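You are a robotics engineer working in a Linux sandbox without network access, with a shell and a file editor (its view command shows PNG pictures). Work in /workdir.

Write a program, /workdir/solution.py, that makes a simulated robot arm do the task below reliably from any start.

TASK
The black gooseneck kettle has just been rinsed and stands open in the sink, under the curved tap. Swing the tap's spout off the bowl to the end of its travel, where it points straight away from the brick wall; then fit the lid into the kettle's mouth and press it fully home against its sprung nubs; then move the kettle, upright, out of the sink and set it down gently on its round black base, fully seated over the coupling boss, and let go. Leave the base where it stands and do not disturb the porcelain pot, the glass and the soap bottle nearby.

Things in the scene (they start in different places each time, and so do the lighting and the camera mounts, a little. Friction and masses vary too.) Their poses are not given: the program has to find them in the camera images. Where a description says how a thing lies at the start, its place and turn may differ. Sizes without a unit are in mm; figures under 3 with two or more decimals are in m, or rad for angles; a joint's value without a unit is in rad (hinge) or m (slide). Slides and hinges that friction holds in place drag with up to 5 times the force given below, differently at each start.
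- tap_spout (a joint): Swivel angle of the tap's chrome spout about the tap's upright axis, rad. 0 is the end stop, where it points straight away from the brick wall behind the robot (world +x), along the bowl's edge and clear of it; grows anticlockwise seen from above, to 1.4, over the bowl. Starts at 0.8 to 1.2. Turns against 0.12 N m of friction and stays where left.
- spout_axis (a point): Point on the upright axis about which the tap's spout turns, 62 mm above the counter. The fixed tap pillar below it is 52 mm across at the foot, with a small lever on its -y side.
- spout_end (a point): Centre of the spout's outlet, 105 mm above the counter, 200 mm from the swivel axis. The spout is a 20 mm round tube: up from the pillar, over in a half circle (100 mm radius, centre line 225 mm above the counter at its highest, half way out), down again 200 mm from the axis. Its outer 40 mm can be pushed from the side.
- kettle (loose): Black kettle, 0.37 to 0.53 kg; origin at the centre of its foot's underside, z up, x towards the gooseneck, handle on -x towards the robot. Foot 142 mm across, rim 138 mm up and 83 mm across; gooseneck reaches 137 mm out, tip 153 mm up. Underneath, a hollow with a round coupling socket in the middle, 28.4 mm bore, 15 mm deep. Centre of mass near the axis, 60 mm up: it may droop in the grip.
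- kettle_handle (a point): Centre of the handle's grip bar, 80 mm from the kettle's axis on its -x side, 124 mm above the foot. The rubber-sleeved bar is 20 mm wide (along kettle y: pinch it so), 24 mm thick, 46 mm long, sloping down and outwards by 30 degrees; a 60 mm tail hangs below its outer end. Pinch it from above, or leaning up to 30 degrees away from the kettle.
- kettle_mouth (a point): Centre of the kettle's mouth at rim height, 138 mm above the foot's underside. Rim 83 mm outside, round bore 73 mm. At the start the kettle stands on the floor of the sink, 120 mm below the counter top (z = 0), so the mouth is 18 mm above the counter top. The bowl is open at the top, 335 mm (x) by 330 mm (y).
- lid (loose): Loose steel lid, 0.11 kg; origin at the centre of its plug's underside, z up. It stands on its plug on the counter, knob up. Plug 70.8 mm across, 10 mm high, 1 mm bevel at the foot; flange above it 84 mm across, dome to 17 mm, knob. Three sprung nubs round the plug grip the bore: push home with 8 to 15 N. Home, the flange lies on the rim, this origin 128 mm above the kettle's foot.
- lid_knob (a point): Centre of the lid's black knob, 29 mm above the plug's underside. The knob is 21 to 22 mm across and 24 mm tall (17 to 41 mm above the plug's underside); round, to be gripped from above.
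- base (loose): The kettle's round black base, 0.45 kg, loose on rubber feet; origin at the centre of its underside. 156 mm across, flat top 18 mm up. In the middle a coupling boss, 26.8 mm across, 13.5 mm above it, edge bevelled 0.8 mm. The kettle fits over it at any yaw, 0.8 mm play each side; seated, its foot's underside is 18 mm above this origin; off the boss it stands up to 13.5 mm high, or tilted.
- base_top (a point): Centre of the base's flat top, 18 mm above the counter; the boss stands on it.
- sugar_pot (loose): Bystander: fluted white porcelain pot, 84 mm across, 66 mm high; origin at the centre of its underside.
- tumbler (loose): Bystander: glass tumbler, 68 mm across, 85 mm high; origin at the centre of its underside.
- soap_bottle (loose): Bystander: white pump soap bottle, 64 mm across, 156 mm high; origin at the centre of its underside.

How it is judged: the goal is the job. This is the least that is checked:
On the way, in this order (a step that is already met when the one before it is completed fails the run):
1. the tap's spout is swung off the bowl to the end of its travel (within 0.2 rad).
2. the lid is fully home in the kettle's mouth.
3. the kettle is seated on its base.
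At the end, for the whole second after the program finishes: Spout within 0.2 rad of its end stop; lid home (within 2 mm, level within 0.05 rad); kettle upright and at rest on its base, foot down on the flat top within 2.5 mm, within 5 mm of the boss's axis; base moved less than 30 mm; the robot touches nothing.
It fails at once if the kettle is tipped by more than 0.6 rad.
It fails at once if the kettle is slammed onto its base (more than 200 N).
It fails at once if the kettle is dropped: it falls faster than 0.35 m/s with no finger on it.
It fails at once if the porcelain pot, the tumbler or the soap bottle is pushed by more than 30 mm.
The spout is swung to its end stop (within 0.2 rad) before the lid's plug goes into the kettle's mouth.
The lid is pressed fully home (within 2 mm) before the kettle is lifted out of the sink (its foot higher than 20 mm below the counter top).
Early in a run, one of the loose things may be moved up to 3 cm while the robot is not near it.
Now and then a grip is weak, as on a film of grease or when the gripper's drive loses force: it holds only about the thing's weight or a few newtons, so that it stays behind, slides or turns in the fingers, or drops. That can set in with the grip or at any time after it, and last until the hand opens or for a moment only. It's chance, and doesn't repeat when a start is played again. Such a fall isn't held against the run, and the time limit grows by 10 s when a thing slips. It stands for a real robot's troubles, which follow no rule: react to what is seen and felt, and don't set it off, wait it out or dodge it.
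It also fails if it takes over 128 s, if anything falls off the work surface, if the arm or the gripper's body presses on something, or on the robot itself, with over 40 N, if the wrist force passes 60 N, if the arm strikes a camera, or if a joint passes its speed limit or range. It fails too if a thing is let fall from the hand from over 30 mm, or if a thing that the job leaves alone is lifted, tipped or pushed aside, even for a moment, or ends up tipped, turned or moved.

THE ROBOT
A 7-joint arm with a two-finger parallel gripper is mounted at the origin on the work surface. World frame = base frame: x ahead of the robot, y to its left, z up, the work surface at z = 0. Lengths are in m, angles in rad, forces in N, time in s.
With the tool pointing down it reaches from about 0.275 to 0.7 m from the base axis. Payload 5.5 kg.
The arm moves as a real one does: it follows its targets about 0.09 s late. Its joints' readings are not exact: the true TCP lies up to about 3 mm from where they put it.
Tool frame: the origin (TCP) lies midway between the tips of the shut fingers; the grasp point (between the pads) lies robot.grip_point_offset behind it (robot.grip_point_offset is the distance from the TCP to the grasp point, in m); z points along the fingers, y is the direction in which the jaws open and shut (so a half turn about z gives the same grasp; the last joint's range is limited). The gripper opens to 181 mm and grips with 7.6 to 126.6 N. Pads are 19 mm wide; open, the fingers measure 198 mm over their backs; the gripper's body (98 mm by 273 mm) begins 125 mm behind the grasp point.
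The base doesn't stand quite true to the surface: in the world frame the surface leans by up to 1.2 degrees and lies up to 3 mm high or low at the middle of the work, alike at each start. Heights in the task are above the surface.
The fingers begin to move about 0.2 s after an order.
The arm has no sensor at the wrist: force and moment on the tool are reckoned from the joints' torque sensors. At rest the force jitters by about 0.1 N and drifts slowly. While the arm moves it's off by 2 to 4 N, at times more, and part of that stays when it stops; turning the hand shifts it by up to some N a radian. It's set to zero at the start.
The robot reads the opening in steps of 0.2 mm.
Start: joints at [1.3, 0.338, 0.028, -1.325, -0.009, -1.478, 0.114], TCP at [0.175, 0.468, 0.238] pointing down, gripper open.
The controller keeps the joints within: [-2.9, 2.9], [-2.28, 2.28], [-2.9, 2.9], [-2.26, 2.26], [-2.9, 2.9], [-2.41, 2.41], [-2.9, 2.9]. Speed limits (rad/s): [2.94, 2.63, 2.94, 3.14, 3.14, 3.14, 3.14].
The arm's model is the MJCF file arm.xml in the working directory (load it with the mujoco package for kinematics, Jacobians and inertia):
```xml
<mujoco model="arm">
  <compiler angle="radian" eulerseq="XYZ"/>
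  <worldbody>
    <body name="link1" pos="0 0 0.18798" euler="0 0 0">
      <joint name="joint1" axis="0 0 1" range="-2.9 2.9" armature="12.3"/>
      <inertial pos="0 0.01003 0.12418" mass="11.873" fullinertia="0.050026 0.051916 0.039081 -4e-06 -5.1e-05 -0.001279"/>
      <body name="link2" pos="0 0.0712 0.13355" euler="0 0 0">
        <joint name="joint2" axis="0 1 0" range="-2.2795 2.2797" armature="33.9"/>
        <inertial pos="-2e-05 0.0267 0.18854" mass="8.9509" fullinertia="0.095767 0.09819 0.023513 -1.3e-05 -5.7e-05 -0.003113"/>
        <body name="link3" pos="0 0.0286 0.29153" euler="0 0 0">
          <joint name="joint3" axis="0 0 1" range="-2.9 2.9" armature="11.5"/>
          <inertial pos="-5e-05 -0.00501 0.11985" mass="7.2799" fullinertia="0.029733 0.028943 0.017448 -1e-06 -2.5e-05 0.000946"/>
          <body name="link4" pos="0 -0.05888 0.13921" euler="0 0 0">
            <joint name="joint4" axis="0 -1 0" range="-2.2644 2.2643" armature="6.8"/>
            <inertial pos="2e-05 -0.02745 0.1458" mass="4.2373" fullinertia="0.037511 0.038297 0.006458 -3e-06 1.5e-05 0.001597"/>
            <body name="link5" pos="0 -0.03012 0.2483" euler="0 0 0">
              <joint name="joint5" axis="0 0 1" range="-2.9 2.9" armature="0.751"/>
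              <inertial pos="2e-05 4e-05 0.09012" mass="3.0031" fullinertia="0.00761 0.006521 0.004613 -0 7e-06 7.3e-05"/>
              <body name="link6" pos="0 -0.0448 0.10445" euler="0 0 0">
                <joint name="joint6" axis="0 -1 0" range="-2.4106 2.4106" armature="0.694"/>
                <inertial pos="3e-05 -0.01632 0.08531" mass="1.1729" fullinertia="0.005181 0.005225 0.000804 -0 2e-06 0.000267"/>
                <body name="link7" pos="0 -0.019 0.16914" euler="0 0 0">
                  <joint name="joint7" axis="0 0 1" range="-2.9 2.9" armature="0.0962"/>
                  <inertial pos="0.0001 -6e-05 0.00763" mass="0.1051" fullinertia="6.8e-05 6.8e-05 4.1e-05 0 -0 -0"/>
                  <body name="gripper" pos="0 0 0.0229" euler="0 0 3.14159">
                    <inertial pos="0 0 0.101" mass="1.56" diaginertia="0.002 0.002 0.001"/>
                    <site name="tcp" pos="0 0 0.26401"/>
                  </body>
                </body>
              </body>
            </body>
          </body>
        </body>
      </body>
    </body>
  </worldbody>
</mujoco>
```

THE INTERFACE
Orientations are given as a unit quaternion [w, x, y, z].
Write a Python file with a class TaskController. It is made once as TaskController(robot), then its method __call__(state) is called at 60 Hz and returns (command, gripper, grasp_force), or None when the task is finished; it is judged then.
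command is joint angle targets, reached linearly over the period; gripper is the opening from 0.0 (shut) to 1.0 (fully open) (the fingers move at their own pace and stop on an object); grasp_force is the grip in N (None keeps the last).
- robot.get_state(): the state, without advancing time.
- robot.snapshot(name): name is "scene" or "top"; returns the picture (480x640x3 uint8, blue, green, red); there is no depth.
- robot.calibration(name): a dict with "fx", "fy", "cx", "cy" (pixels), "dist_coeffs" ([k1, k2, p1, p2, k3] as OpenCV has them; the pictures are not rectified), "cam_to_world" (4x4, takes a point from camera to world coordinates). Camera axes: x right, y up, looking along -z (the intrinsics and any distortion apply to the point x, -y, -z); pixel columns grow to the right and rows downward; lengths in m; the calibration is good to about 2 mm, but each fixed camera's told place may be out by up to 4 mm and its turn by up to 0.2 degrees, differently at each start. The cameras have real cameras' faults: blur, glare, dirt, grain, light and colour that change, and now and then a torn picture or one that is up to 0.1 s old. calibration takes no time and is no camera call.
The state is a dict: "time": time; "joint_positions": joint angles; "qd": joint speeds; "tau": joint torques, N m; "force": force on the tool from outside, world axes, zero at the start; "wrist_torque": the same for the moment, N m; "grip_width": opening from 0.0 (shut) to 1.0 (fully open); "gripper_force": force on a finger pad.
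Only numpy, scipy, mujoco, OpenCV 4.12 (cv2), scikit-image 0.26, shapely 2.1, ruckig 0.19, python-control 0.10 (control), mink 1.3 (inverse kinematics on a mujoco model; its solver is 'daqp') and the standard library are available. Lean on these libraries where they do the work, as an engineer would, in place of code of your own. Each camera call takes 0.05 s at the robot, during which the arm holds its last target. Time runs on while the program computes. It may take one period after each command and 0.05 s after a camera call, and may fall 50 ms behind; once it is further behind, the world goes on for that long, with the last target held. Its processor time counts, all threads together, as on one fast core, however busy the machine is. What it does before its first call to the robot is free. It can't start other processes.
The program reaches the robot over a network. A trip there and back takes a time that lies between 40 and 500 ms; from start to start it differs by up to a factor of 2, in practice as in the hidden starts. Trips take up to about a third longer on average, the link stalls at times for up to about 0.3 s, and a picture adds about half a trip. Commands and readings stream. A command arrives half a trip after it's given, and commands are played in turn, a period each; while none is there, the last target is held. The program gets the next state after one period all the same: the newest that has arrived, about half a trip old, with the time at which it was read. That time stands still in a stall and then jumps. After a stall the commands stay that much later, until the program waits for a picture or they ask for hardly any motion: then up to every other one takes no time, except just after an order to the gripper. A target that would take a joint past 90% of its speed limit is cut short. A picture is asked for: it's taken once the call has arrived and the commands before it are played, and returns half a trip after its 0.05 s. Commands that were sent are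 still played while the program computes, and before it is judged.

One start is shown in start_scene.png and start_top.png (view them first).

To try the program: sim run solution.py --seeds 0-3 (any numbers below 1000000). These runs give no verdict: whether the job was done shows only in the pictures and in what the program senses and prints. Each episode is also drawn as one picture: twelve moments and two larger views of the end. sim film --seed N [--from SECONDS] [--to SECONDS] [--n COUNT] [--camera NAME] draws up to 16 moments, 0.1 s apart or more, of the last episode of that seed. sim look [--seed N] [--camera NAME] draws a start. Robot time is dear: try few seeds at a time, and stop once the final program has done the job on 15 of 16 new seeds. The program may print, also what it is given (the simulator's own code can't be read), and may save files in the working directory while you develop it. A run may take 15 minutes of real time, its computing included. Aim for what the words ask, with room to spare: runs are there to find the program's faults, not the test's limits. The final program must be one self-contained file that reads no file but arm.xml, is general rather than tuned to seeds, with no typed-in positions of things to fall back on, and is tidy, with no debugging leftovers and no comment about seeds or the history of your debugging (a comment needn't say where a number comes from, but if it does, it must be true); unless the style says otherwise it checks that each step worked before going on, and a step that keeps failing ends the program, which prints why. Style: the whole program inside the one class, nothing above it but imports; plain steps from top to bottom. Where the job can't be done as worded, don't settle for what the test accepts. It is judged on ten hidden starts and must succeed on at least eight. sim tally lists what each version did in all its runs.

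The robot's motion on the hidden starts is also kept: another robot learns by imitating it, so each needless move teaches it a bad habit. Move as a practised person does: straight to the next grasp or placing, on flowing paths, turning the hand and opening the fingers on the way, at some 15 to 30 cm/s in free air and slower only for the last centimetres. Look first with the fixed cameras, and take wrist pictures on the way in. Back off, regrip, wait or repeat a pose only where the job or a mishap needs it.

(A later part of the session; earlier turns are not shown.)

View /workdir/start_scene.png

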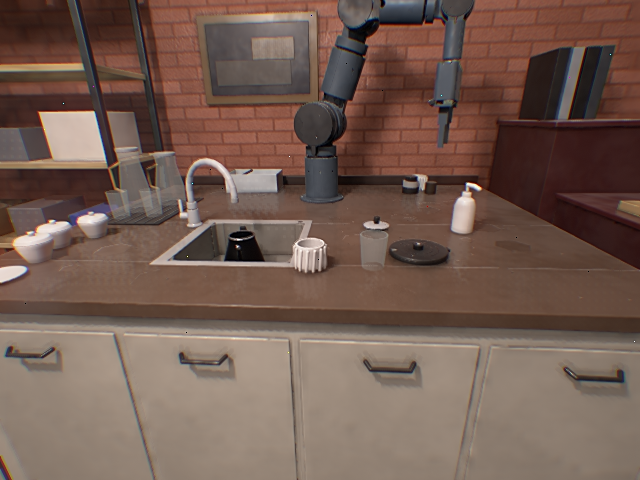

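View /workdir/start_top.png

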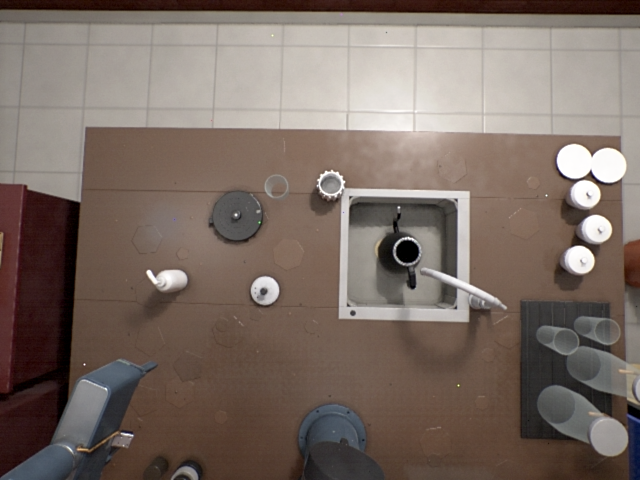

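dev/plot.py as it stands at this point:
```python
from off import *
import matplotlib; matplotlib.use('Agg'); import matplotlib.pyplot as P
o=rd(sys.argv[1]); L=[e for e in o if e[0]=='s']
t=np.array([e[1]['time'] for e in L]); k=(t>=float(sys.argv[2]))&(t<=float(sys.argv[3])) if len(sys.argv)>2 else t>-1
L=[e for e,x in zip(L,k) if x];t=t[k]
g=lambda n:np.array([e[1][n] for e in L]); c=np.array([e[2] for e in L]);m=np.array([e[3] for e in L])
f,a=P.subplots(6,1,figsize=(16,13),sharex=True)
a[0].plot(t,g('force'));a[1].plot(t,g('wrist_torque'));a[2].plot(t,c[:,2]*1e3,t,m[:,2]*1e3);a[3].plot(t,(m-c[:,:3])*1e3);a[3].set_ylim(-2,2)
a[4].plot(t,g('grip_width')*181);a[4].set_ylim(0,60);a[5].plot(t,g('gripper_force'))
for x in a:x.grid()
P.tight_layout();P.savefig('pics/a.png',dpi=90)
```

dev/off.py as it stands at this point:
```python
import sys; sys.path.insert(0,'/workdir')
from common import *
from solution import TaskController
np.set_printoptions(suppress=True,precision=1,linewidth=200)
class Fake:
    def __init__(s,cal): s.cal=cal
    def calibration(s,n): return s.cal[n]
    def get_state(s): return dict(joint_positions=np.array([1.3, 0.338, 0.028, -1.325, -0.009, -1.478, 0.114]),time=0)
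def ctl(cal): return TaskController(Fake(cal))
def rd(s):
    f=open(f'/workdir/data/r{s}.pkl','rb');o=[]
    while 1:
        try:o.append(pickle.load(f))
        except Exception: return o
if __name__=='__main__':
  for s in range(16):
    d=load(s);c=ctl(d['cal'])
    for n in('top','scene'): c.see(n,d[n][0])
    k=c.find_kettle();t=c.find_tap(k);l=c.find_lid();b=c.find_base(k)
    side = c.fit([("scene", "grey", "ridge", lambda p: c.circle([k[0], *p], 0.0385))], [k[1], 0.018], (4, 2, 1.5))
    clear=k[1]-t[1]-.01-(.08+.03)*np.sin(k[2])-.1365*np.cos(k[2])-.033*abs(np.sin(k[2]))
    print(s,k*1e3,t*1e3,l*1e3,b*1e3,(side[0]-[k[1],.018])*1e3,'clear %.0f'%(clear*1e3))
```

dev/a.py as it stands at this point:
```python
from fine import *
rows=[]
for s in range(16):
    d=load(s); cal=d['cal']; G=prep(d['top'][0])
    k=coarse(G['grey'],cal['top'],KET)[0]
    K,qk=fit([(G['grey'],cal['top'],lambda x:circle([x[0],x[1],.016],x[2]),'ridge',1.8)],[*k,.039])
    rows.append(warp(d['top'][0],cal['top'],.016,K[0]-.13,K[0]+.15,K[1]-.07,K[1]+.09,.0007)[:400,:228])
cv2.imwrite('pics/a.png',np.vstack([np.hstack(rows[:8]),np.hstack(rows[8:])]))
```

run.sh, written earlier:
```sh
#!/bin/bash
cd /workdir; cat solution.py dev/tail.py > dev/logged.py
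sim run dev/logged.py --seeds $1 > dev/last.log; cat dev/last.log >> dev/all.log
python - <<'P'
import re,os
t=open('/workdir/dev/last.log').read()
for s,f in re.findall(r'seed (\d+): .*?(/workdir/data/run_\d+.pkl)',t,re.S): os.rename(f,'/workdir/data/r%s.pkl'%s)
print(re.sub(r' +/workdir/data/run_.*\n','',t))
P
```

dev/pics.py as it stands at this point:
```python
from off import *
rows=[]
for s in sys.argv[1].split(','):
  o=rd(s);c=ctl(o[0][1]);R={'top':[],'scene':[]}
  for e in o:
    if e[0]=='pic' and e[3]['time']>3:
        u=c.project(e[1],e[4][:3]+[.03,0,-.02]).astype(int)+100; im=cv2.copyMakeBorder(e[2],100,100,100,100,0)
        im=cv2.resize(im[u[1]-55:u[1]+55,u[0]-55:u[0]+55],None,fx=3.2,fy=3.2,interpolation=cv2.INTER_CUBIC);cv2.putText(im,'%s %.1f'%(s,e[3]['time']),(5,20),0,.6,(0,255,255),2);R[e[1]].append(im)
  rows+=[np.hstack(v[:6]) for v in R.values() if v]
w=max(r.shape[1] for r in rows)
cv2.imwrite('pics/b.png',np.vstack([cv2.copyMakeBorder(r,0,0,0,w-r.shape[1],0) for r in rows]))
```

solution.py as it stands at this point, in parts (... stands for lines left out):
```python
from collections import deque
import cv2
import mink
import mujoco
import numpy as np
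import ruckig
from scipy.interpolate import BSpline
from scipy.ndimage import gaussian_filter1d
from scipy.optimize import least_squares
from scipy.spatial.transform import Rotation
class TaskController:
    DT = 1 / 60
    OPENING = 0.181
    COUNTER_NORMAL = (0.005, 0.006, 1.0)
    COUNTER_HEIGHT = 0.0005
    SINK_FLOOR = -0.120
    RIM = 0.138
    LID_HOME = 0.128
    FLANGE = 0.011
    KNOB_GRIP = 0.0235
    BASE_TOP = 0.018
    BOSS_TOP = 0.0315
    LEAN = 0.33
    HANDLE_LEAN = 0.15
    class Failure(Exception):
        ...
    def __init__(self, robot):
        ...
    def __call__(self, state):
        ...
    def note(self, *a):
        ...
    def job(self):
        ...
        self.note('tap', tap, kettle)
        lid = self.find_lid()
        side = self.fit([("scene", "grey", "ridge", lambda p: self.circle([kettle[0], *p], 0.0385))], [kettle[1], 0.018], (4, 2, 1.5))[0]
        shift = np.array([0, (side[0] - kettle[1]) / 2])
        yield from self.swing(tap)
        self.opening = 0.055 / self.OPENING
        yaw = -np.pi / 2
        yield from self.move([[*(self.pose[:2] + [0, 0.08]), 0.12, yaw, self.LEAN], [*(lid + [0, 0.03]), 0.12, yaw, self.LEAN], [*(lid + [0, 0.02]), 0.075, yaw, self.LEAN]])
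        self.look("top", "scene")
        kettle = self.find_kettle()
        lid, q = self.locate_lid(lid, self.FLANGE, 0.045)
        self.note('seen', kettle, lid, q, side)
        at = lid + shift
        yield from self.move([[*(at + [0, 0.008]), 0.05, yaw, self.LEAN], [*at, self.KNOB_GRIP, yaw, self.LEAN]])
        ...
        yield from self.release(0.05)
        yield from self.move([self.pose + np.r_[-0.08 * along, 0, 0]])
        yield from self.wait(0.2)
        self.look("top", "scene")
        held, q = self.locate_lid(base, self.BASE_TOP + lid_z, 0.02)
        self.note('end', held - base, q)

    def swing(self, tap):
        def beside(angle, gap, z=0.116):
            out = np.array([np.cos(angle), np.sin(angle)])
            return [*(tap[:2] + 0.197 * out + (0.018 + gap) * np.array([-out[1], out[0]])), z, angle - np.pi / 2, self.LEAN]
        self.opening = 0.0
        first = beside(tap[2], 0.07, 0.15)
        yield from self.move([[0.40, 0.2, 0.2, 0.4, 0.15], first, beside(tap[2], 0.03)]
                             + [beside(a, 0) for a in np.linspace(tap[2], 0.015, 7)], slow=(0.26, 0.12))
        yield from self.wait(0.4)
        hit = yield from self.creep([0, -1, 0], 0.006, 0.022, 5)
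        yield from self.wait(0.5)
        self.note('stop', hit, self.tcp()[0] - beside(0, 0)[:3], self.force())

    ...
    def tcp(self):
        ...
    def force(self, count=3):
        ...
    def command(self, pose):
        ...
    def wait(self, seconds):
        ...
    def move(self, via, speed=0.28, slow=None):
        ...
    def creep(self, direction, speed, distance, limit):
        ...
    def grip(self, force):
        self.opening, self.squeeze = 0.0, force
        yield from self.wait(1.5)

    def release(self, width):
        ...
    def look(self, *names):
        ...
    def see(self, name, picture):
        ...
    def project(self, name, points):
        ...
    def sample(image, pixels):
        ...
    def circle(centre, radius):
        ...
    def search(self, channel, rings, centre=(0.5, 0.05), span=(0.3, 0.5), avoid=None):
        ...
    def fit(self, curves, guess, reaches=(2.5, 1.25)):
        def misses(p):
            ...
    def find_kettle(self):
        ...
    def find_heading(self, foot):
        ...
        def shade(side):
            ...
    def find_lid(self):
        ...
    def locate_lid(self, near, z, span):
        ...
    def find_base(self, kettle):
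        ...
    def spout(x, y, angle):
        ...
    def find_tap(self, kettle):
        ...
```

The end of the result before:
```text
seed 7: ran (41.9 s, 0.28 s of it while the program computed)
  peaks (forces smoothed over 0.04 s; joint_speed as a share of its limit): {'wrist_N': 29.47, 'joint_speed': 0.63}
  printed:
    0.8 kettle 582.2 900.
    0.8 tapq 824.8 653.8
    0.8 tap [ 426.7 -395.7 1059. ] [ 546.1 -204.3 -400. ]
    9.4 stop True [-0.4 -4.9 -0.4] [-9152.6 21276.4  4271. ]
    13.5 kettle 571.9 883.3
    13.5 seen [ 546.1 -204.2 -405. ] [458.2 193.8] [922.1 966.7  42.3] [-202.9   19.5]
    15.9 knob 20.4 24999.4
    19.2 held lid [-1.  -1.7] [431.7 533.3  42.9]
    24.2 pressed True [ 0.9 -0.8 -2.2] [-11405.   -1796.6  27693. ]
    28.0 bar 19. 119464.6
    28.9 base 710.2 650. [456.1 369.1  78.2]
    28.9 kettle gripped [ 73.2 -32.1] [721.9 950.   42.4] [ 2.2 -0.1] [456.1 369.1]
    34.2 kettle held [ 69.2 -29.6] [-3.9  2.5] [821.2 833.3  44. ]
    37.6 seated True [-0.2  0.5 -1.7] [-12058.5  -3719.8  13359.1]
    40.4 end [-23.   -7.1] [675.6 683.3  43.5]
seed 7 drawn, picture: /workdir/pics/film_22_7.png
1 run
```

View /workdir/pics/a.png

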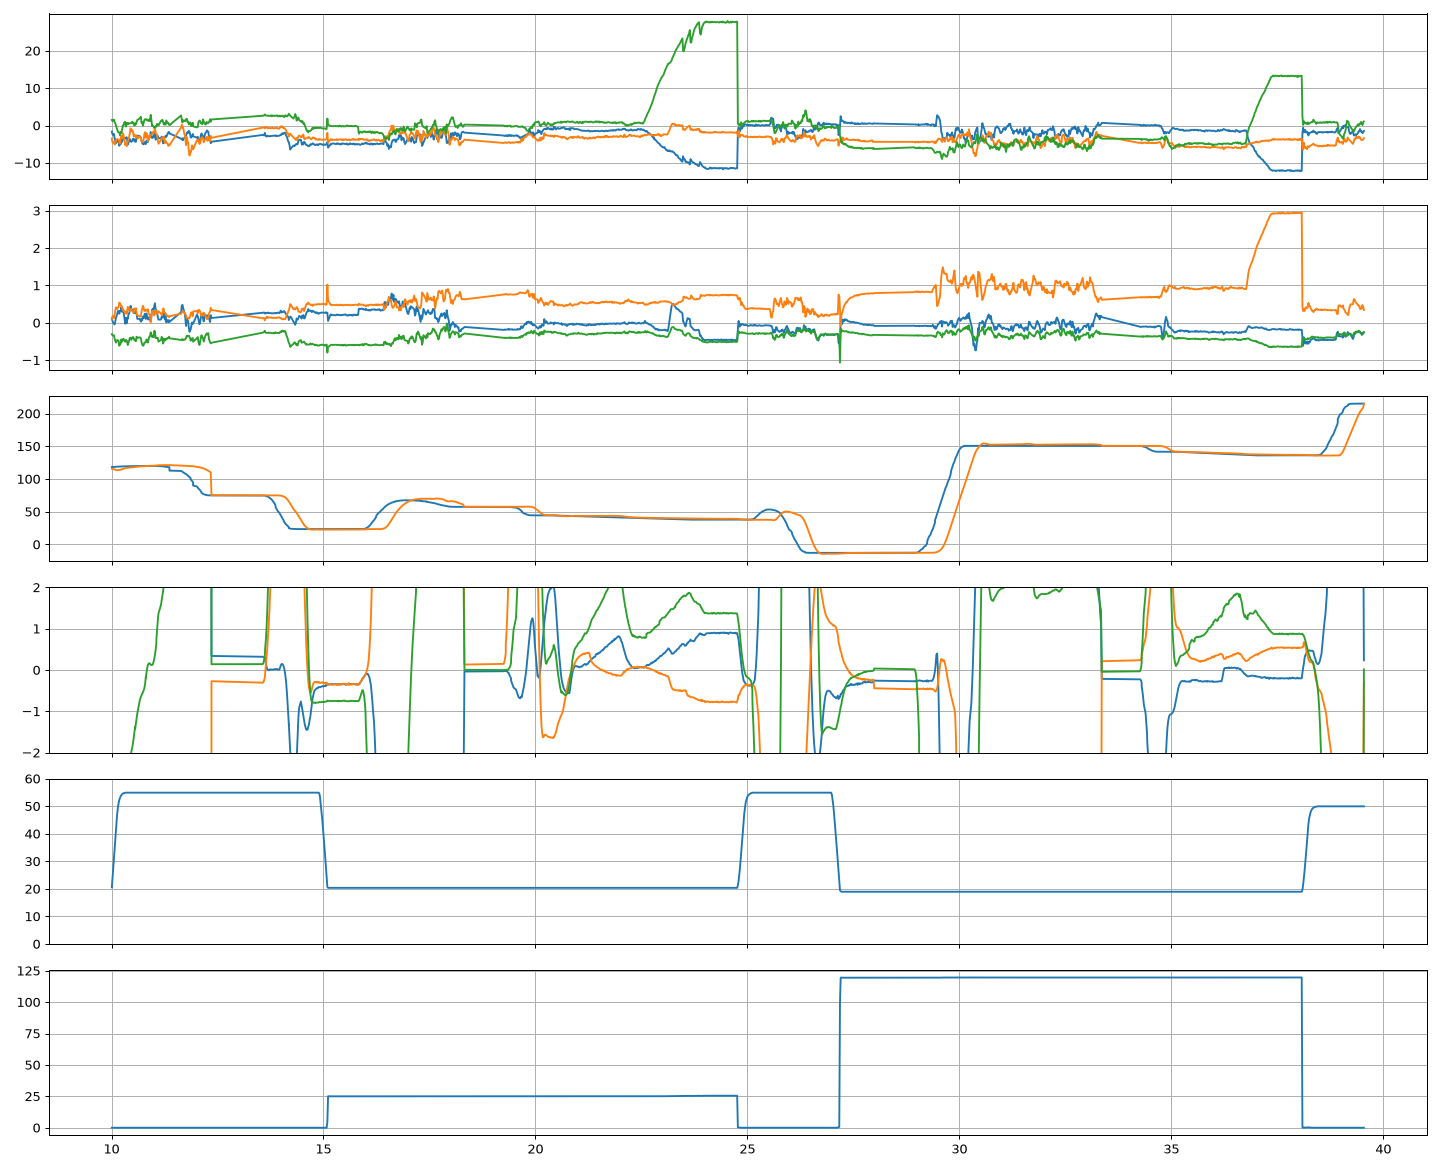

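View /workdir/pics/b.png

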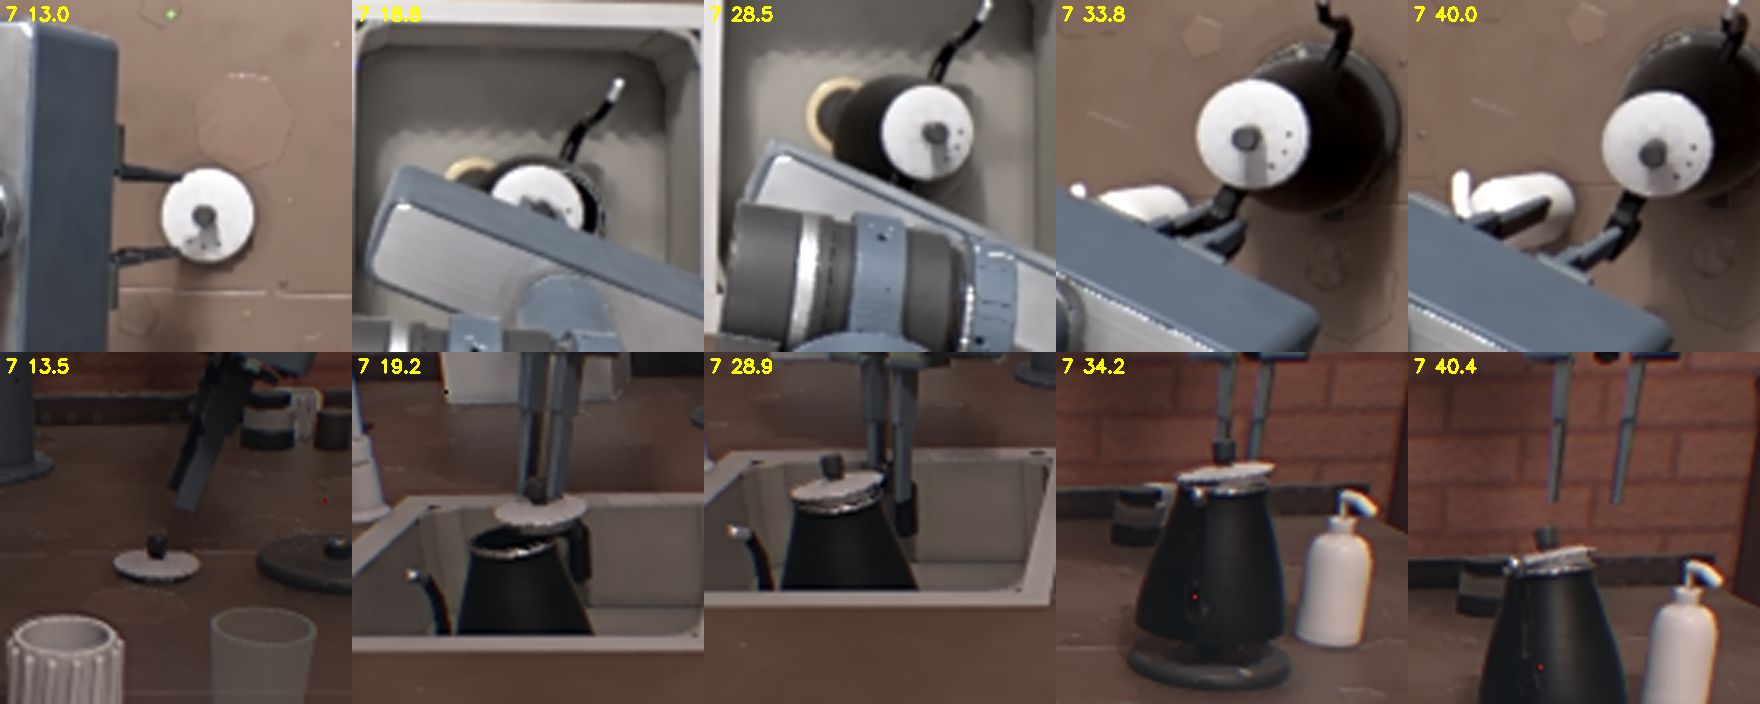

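```bash
cd /workdir; python - <<'E'
s=open('solution.py').read()
a=s.index("        yield from self.move([[*(self.pose[:2] + [0, 0.08])"); b=s.index("    def swing(self")
s=s[:a]+'''        yield from self.move([[*(self.pose[:2] + [0, 0.08]), 0.12, yaw, self.LEAN], [*(lid + [0, -0.02]), 0.12, yaw, self.LEAN], [*(lid + [0, 0.005]), 0.085, yaw, self.LEAN]])
        self.look("top", "scene")
        kettle = self.find_kettle()
        lid, q = self.locate_lid(lid, self.FLANGE, 0.045)
        self.note('seen', kettle, lid, q, side)
        at = lid + shift
        yield from self.move([[*at, 0.055, yaw, 0.03], [*at, self.KNOB_GRIP, yaw, 0]])
        yield from self.wait(0.2)
        yield from self.grip(22)
        self.note('knob', self.state['grip_width'] * self.OPENING, self.state['gripper_force'], self.tcp()[0] - self.pose[:3])
        rim = self.SINK_FLOOR + self.RIM
        tilt = 0.25
        hover = np.r_[kettle[:2] + shift + [0, 0.03], rim + 0.022 + self.KNOB_GRIP]
        yield from self.move([[*at, hover[2], yaw, 0], [*(hover + [0, 0.05, 0.005]), yaw, -tilt], [*hover, yaw, -tilt]])
        yield from self.wait(0.2)
        self.look("top", "scene")
        tcp = self.tcp()[0]
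        turn = Rotation.from_euler("x", tilt)
        centre = tcp + turn.apply([0, 0, self.FLANGE - self.KNOB_GRIP])
        seen, q = self.locate_lid(centre[:2] - shift, centre[2], 0.02)
        p, quality = self.fit([("top", "cool", "bright", lambda p: self.circle([0, 0, 0], p[2]) @ turn.as_matrix().T + [p[0], p[1], centre[2]])], [*seen, 0.0423])
        offset = p[:2] - centre[:2]
        self.note('held lid', offset, q, p[2], quality)

        def dipped(back, depth, angle):
            toe = np.r_[kettle[:2] - offset + [0, back - 0.0354], rim - depth]
            return [*(toe + Rotation.from_euler("x", angle).apply([0, 0.0354, self.KNOB_GRIP])), yaw, -angle]
        yield from self.move([dipped(0.007, -0.006, tilt), dipped(0.006, 0.002, tilt), dipped(0.001, 0.004, tilt), dipped(-0.003, 0.004, tilt * 0.9),
                              dipped(-0.003, 0.004, tilt * 0.5), dipped(-0.002, 0.004, 0.05), dipped(-0.001, 0.004, 0)], speed=0.05)
        z = rim + self.KNOB_GRIP
        hit = yield from self.creep([0, 0, -1], 0.004, 0.012, 20)
        yield from self.wait(0.5)
        self.note('pressed', hit, self.tcp()[0] - [*(kettle[:2] - offset), z], self.force())
        yield from self.release(0.055)
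        heading = np.array([np.cos(kettle[2]), np.sin(kettle[2])])
        shift[0] = -offset[0]
        bar = np.r_[kettle[:2] + shift - [0, 0.001] - 0.08 * heading, self.SINK_FLOOR + 0.124]
        along = np.r_[heading * np.sin(self.HANDLE_LEAN), -np.cos(self.HANDLE_LEAN)]
        grasp = bar + 0.017 * along
        turn = [kettle[2], self.HANDLE_LEAN]
        yield from self.move([self.pose + [0, 0, 0.04, 0, 0], [*(grasp - 0.085 * along), *turn], [*grasp, *turn]])
        yield from self.wait(0.3)
        self.look("top", "scene")
        lid_z = self.LID_HOME + self.FLANGE
        held, q = self.locate_lid(kettle[:2], self.SINK_FLOOR + lid_z, 0.02)
        self.note('lid on', held - kettle[:2], q)
        yield from self.grip(120)
        self.note('bar', self.state['grip_width'] * self.OPENING, self.state['gripper_force'])
        self.look("top", "scene")
        tcp = self.tcp()[0]
        held, q = self.locate_lid(kettle[:2], self.SINK_FLOOR + lid_z, 0.02)
        base = self.find_base(kettle)
        offset = held - tcp[:2]
        foot = grasp[2] - self.SINK_FLOOR
        self.note('kettle gripped', offset, q, held - kettle[:2], base)
        at = base - offset
        z = foot + self.BOSS_TOP + 0.014
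        yield from self.move([[*grasp[:2], foot + 0.0, *turn], [*grasp[:2], z, *turn], [*(grasp[:2] + [0, 0.08]), z, *turn], [*at, z, *turn]], speed=0.2)
        yield from self.wait(0.2)
        self.look("top", "scene")
        tcp = self.tcp()[0]
        held, q = self.locate_lid(tcp[:2] + offset, tcp[2] - foot + lid_z, 0.02)
        self.note('kettle held', held - tcp[:2], held - tcp[:2] - offset, q)
        at = base - (held - tcp[:2])
        z = foot + self.BOSS_TOP
        yield from self.move([[*at, z + 0.010, *turn], [*at, z + 0.005, *turn]], speed=0.02)
        hit = yield from self.creep([0, 0, -1], 0.005, 0.024, 7)
        yield from self.wait(0.5)
        self.note('seated', hit, self.tcp()[0] - [*at, z], self.force())
        self.look("top", "scene")
        yield from self.release(0.05)
        yield from self.move([self.pose + np.r_[-0.08 * along, 0, 0]])
        yield from self.wait(0.2)
        self.look("top", "scene")
        held, q = self.locate_lid(base, self.BASE_TOP + lid_z, 0.02)
        self.note('end', held - base, q)

'''+s[b:]
s=s.replace("yield from self.wait(1.5)","yield from self.wait(0.9)")
open('solution.py','w').write(s)
E
sed -i 's/v\[:6\]/v[:7]/; s/fx=3.2,fy=3.2/fx=2.6,fy=2.6/' dev/pics.py
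dev/run.sh 7;python dev/plot.py 7 15 100; python dev/pics.py 7
```

View /workdir/pics/a.png

View /workdir/pics/b.png

```text
seed 7: ran (42.84 s, 0.26 s of it while the program computed)
  peaks (forces smoothed over 0.04 s; joint_speed as a share of its limit): {'wrist_N': 49.22, 'joint_speed': 0.48}
  printed:
    0.8 kettle 582.2 900.
    0.8 tapq 824.8 653.8
    0.8 tap [ 426.7 -395.7 1059. ] [ 546.1 -204.3 -400. ]
    9.4 stop True [-0.4 -4.9 -0.3] [-9319.  20582.9  5230.5]
    13.3 kettle 569.4 866.7
    13.3 seen [ 546.2 -204.3 -405. ] [458.1 193.9] [873.1 850.   42.4] [-202.9   19.5]
    15.6 knob 20.4 22004.9 [0.3 0.3 0.3]
    19.0 held lid [-0.1 -1.1] [682.  733.3  41.9] 42.8 833.3
    24.1 pressed True [ -0.1  -1.4 -10.2] [-15463.8   1186.9  41175.9]
    27.8 lid on [ 0.2 -1.2] [ 750.6 1000.    42.7]
    28.7 bar 19. 119991.9
    29.6 base 712.1 666.7 [456.2 369.1  78.1]
    29.6 kettle gripped [ 71.2 -30. ] [ 753.5 1000.    42.6] [-0.2 -0.3] [456.2 369.1]
    34.9 kettle held [ 68.  -31.6] [-3.2 -1.6] [ 875.2 1000.    42.7]
    37.5 seated True [-0.1  0.7 -1.4] [-9371.8 -2026.9 12892.4]
    41.4 end [-23.2  14.2] [727.7 900.   42.3]
seed 7 drawn, picture: /workdir/pics/film_23_7.png
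1 run
```

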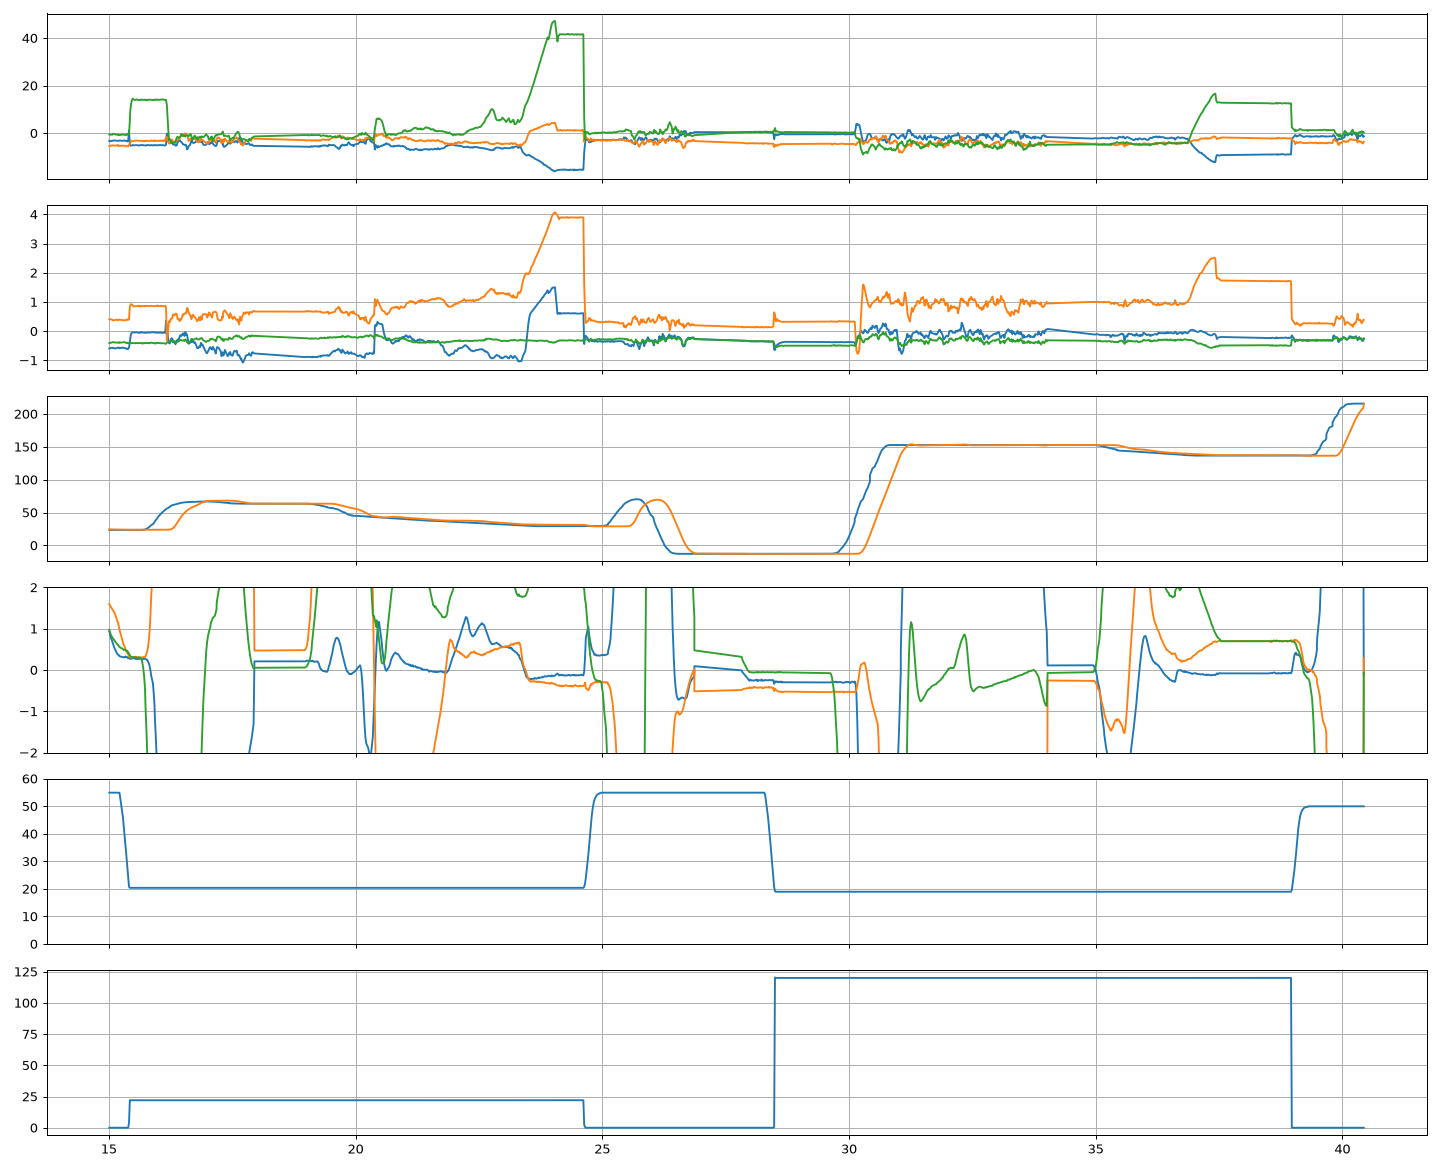

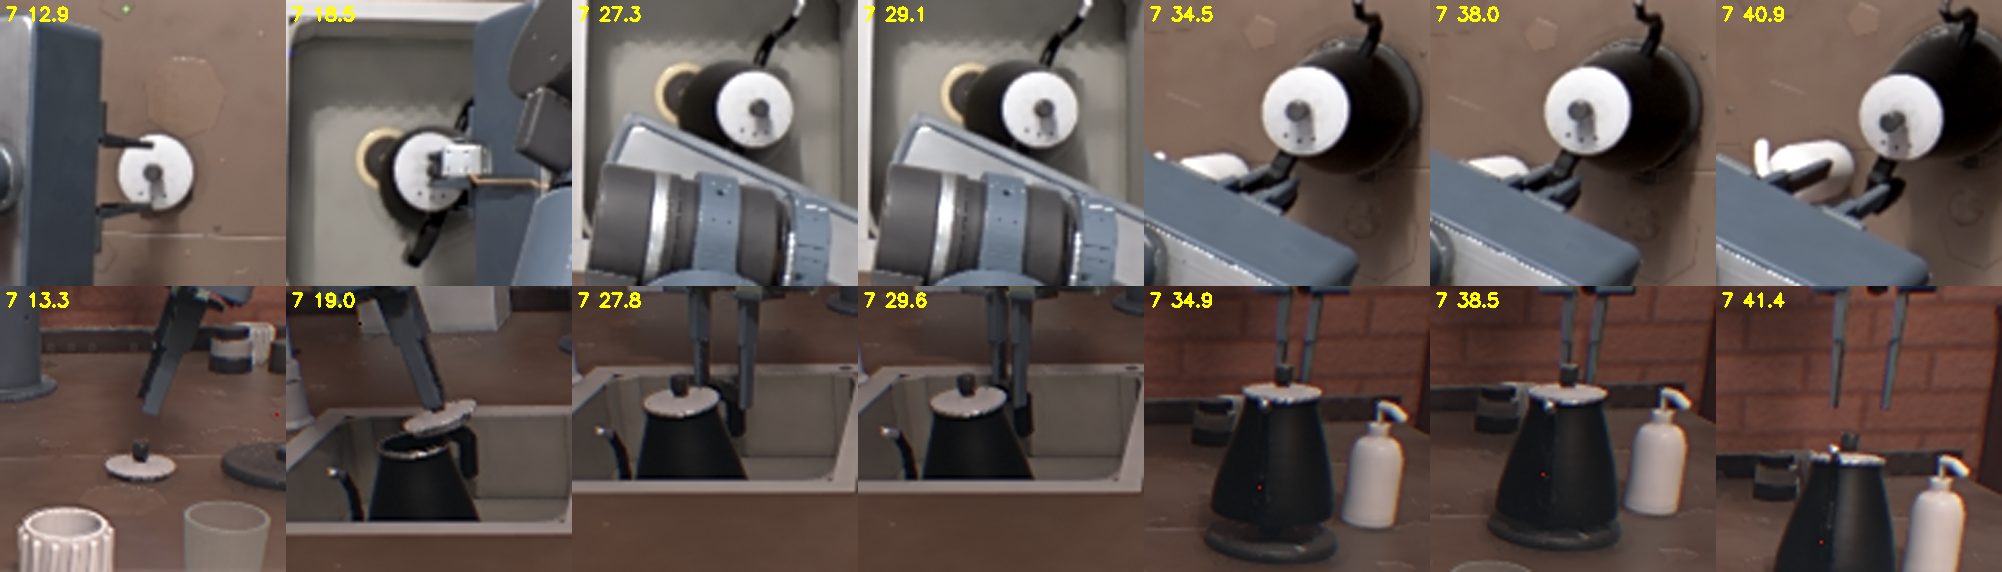

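```bash
cd /workdir; cat > dev/a.py <<'E'
from off import *
o=rd(7);c=ctl(o[0][1]);P=[e for e in o if e[0]=='pic']
ims=[]
for i in range(0,len(P),2):
    c.see('top',P[i][2]);c.see('scene',P[i+1][2]);c.state=P[i+1][3];tcp=c.tcp()[0];t=c.state['time']
    if t<2:
        k=c.find_kettle();b=c.find_base(k)
        for r in(.003,.004,.005): print('pin',c.fit([("top","grey","bright",lambda p:c.circle([p[0],p[1],.0315],p[2]))],[*b,r])[0]*1e3,b*1e3)
        print('scene base',c.fit([("scene","warm","dark",lambda p:c.circle([b[0],p[0],p[1]],p[2]))],[b[1],.009,.078])[0]*1e3)
        print('scene rim',c.fit([("scene","grey","ridge",lambda p:c.circle([k[0],p[0],p[1]],p[2]))],[k[1],.018,.0385])[0]*1e3)
        ims.append(warp(P[i][2],c.cameras['top'],.009-.004,b[0]-.11,b[0]+.11,b[1]-.11,b[1]+.11,.0004)[:550,:550])
    if 25<t<40:
        foot=tcp[2]-.124+.017*np.cos(.15); l,q=c.locate_lid(tcp[:2]+[.07,-.03],foot+.139,.02)
        s=c.fit([("scene","cool","bright",lambda p:c.circle([l[0],p[0],p[1]],p[2]))],[l[1],foot+.139,.042])
        f=c.fit([("top","warm","dark",lambda p:c.circle([p[0],p[1],foot+.006],.071))],l,(3,2,1))
        print(t,'tcp',tcp*1e3,'lid',l*1e3,'scene y,z,r',(s[0]-[l[1],foot+.139,0])*1e3,s[1],'foot-lid',(f[0]-l)*1e3,f[1])
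        if t>30:
          ims.append(warp(P[i][2],c.cameras['top'],.009-.004,b[0]-.11,b[0]+.11,b[1]-.11,b[1]+.11,.0004)[:550,:550])
          u=c.project('scene',[*b,.1]).astype(int); ims.append(cv2.resize(P[i+1][2][u[1]-39:u[1]+39,u[0]-39:u[0]+39],(550,550),interpolation=cv2.INTER_CUBIC))
ims.append(ims[0]*0)
a=np.vstack([np.hstack(ims[:3]),np.hstack(ims[3:6])]); cv2.imwrite('pics/a.png',(255*(a/255)**.6).astype(np.uint8))
E
python dev/a.py
```

View /workdir/pics/a.png

```text
pin [458.5 369.8   3.8] [456.3 369. ]
pin [458.6 369.8   3.8] [456.3 369. ]
pin [458.5 369.8   3.8] [456.3 369. ]
scene base [375.7   5.5  77.7]
scene rim [-204.1   20.3   40.8]
27.7833 tcp [ 475.2 -174.6  -12.3] lid [ 546.4 -205.3] scene y,z,r [ 3.1  2.4 43. ] 0.6833333333333333 foot-lid [-1.5 -2. ] 0.2833333333333333
29.6083 tcp [ 474.8 -174.6  -12.9] lid [ 546.  -204.7] scene y,z,r [ 3.6  3.2 43.1] 0.6666666666666666 foot-lid [-0.8 -2.7] 0.2833333333333333
34.9333 tcp [385.1 398.9 152.6] lid [453.1 367.4] scene y,z,r [ 7.4  3.6 46. ] 0.45 foot-lid [-4.5 -0. ] 0.35
38.4917 tcp [388.1 401.4 137.3] lid [455.7 371.4] scene y,z,r [ 3.8  3.5 44.1] 0.4666666666666667 foot-lid [-2.5 -0.1] 0.26666666666666666
```

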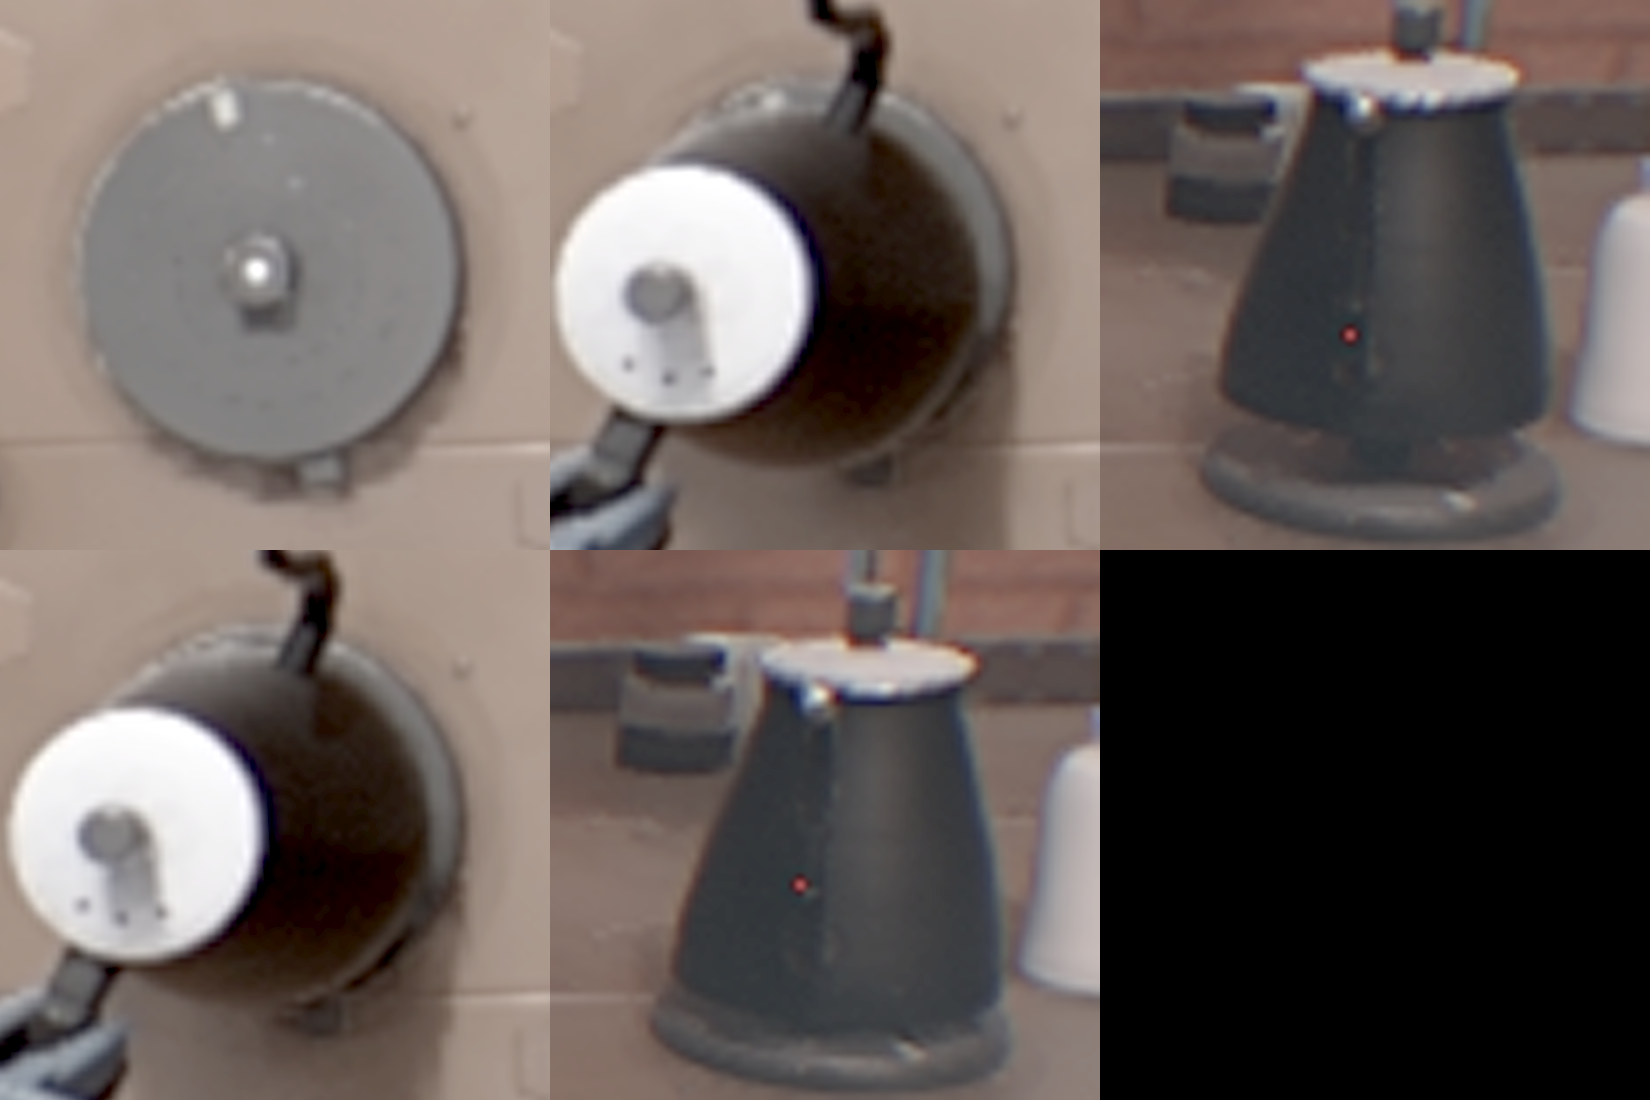

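```bash
cd /workdir; cat > dev/a.py <<'E'
from off import *
ims=[];D=[]
for s in range(16):
  d=load(s);c=ctl(d['cal']);out=[]
  for j in range(2):
    c.see('top',d['top'][j]); B,G,R=cv2.split(cv2.GaussianBlur(d['top'][j].astype(np.float32),(0,0),.9))
    c.pictures['top']['hue']=200*(R-.5*G-.5*B)/(R+G+B+30)
    k=c.find_kettle();b=c.find_base(k)
    at,sc=c.search('grey',[(.004,.0315,-1,1)],b,(.008,.008))
    pin,q=c.fit([("top","grey","bright",lambda p:c.circle([p[0],p[1],.0315],p[2]))],[*at,.004],(1.25,1,1))
    h,qh=c.fit([("top","hue","dark",lambda p:c.circle([p[0],p[1],.010],p[2]))],[*b,.078])
    print(s,'pin',pin*1e3,'%.2f %.2f'%(sc,q),'warm',(b-pin[:2])*1e3,'hue',(h-[*pin[:2],0])*1e3,'%.2f'%qh); D.append(h[:2]-pin[:2])
  u=c.project('top',[*pin[:2],.0315]);o=u.astype(int)-9;im=cv2.resize(d['top'][1][o[1]:o[1]+19,o[0]:o[0]+19],None,fx=11,fy=11,interpolation=cv2.INTER_CUBIC)
  cv2.circle(im,tuple(((u-o+.5)*11).astype(int)),2,(0,0,255),-1);ims.append(im)
print(np.median(D,0)*1e3,np.std(D,0)*1e3)
cv2.imwrite('pics/a.png',np.vstack([np.hstack(ims[:8]),np.hstack(ims[8:])]))
E
python dev/a.py
```

View /workdir/pics/a.png

```text
0 pin [491.1 389.2   4.3] 0.80 1.00 warm [ 0.2 -0.6] hue [ 3.1 -1.5 79.4] 0.52
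0 pin [491.1 389.2   4.3] 0.80 1.00 warm [ 0.1 -0.6] hue [ 3.1 -1.5 79.3] 0.42
1 pin [420.9 300.4   4.1] 0.83 1.00 warm [ 0.9 -1.5] hue [-0.1  0.7 76.7] 0.78
1 pin [420.9 300.4   4.1] 0.83 1.00 warm [ 0.8 -1.5] hue [-0.   0.7 76.7] 0.82
2 pin [500.3 283.6   3.8] 0.84 1.00 warm [-0.5 -0.1] hue [-1.1  1.5 76.9] 0.63
2 pin [500.4 283.6   3.8] 0.83 1.00 warm [-0.6 -0.6] hue [-0.7  1.3 76.8] 0.58
3 pin [469.9 312.3   4.7] 0.85 1.00 warm [-1.8 -1.6] hue [ 0.2  0.7 76.5] 0.78
3 pin [469.9 312.2   3.9] 0.87 1.00 warm [-1.8 -1.3] hue [ 0.2  0.8 76.4] 0.88
4 pin [538.3 314.6   4. ] 0.88 1.00 warm [-1.2 -1.3] hue [-0.4  0.6 75.3] 0.75
4 pin [538.3 314.6   4. ] 0.88 1.00 warm [-0.9 -0.9] hue [-0.4  0.8 75.4] 0.80
5 pin [475.4 362.6   4.5] 0.74 1.00 warm [-0.7  0.3] hue [ 0.1 -1.1 78.2] 0.70
5 pin [475.2 362.6   5.3] 0.70 1.00 warm [-0.5  0.2] hue [ 0.  -0.8 78.3] 0.68
6 pin [504.7 320.3   3.8] 0.77 1.00 warm [-0.6 -3.6] hue [ 0.3  1.5 77. ] 0.73
6 pin [504.5 320.4   3.9] 0.75 1.00 warm [-2.1  0.8] hue [ 0.1  1.5 76.5] 0.55
7 pin [458.5 369.8   3.8] 0.88 1.00 warm [-2.2 -0.8] hue [ 0.3  1.8 76.9] 0.93
7 pin [458.6 369.8   3.8] 0.87 1.00 warm [-2.3 -0.8] hue [ 0.3  1.7 76.8] 0.92
8 pin [396.2 387.6   4. ] 0.87 1.00 warm [-0.   0.1] hue [-0.2  1.6 76. ] 0.70
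8 pin [396.1 387.4   4. ] 0.85 1.00 warm [0.1 0.5] hue [-0.1  1.7 75.7] 0.62
9 pin [430.  289.5   6.5] 0.65 0.92 warm [-0.3  0.5] hue [ 0.1 -0.4 76.8] 0.53
9 pin [431.4 288.1   8.1] 0.61 0.65 warm [-1.7  1.4] hue [ 0.2  1.2 76.9] 0.48
10 pin [608.7 334.7   4.8] 0.85 1.00 warm [ 1.1 -1.6] hue [-0.2  2.2 77.5] 0.85
10 pin [608.6 334.7   4.7] 0.86 1.00 warm [ 1.1 -1.5] hue [ 0.1  2.3 77.4] 0.80
11 pin [477.7 284.3   6.1] 0.47 1.00 warm [-0.5 -1.6] hue [-0.1 -1.1 78.9] 0.62
11 pin [477.7 284.4   4.1] 0.72 1.00 warm [ 0.5 -2.6] hue [-0.  -1.  78.7] 0.70
12 pin [549.  255.    4.3] 0.86 1.00 warm [0.2 1.5] hue [ 0.4  1.  76.1] 0.55
12 pin [548.9 255.    3.9] 0.87 1.00 warm [0.3 1.5] hue [-0.   1.8 75.8] 0.52
13 pin [626.7 224.6   4. ] 0.81 1.00 warm [ 0.8 -0.8] hue [ 0.  -1.2 79.7] 0.70
13 pin [626.7 224.5   4. ] 0.79 1.00 warm [ 0.3 -0.5] hue [ 0.6 -1.3 79.5] 0.55
14 pin [424.8 361.5   3.9] 0.88 1.00 warm [-1.  1.] hue [-1.3  1.4 77.2] 0.60
14 pin [424.9 361.5   4. ] 0.88 1.00 warm [-0.5  0.3] hue [-0.7  1.1 77.1] 0.72
15 pin [505.2 229.4   3.9] 0.89 1.00 warm [-1.5  1.8] hue [-0.2  1.1 76.1] 0.82
15 pin [505.2 229.4   3.9] 0.89 1.00 warm [-1.3  1.8] hue [-0.2  1.1 76.1] 0.83
[-0.  1.] [0.9 1.2]
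```

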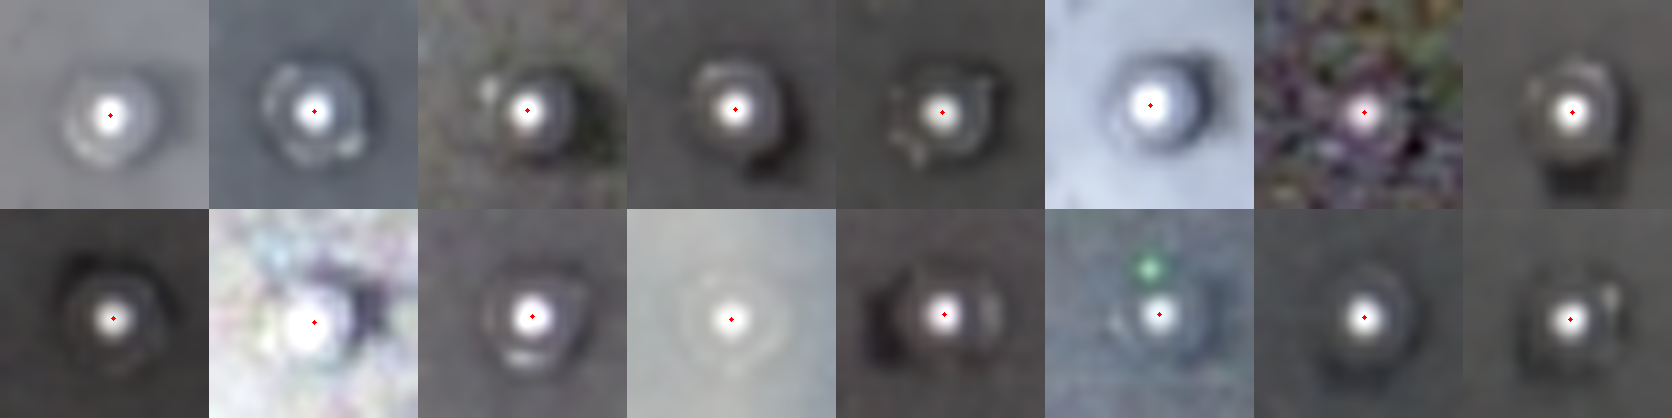

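```bash
cd /workdir; cat > dev/a.py <<'E'
from off import *
for s in range(16):
    d=load(s);c=ctl(d['cal']);c.see('top',d['top'][0]);k=c.find_kettle();b=c.find_base(k);l=c.find_lid()
    p,_=c.search('cool',[(.042,.06,-1,.5),(.030,.066,1,.5)],(.77,.1),(.09,.2))
    t,_=c.search('cool',[(.034,.085,-1,1)],(.77,.1),(.09,.2),None)
    so,_=c.search('cool',[(.032,.09,-1,.5),(.032,.02,-1,.5)],(.45,.52),(.15,.1))
    print(s,'pot',p*1e3,'tumb',t*1e3,'soap',so*1e3,'base',b*1e3,'d',[int(1e3*np.linalg.norm(b-x)) for x in(p,t,so)],'lid',l*1e3,int(1e3*np.linalg.norm(l-p)),int(1e3*np.linalg.norm(l-b)))
E
python dev/a.py
```

```text
0 pot [731.  80.] tumb [725.  80.] soap [396. 543.] base [491.3 388.6] d [390, 387, 181] lid [619.1  69.9] 112 343
1 pot [758.  53.] tumb [755.  53.] soap [411. 516.] base [421.8 298.9] d [416, 414, 217] lid [582.1 135.9] 194 228
2 pot [731. 167.] tumb [779.  77.] soap [429. 507.] base [499.8 283.5] d [258, 347, 234] lid [545.7  84.7] 202 204
3 pot [770.  59.] tumb [767.  59.] soap [390. 483.] base [468.1 310.7] d [393, 390, 189] lid [573.4   0.8] 204 327
4 pot [746. 209.] tumb [737.  86.] soap [402. 435.] base [537.1 313.3] d [233, 302, 181] lid [515.6  43.2] 283 270
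5 pot [806.  44.] tumb [755. 185.] soap [483. 465.] base [474.7 362.9] d [459, 332, 102] lid [463.2 138.5] 355 224
6 pot [746.  59.] tumb [746.  56.] soap [459. 486.] base [504.2 316.8] d [353, 355, 175] lid [495.8  85.1] 251 231
7 pot [773.  95.] tumb [770.  95.] soap [366. 519.] base [456.3 369. ] d [418, 416, 175] lid [458.2 193.9] 329 175
8 pot [752. 248.] tumb [785.  44.] soap [453. 603.] base [396.1 387.7] d [382, 519, 222] lid [495.9 130.8] 281 275
9 pot [797. 140.] tumb [791.   5.] soap [483. 504.] base [429.7 290. ] d [396, 460, 220] lid [512.7 148.7] 284 163
10 pot [779. 146.] tumb [776. 143.] soap [429. 444.] base [609.8 333.1] d [252, 252, 212] lid [528.   26.7] 277 317
11 pot [761.  59.] tumb [758.  59.] soap [387. 492.] base [477.3 282.7] d [361, 358, 227] lid [556.9  85.9] 205 212
12 pot [764.  98.] tumb [743. 227.] soap [411. 492.] base [549.2 256.5] d [266, 196, 273] lid [352.8 236.2] 433 197
13 pot [809. 212.] tumb [776. 107.] soap [459. 531.] base [627.5 223.7] d [181, 188, 350] lid [486.9 136.3] 330 165
14 pot [800.  14.] tumb [758. 143.] soap [453. 501.] base [423.8 362.4] d [512, 399, 141] lid [632.9 169.5] 228 284
15 pot [761.  35.] tumb [758.  35.] soap [441. 486.] base [503.7 231.2] d [323, 321, 262] lid [452.8  56.7] 308 181
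```

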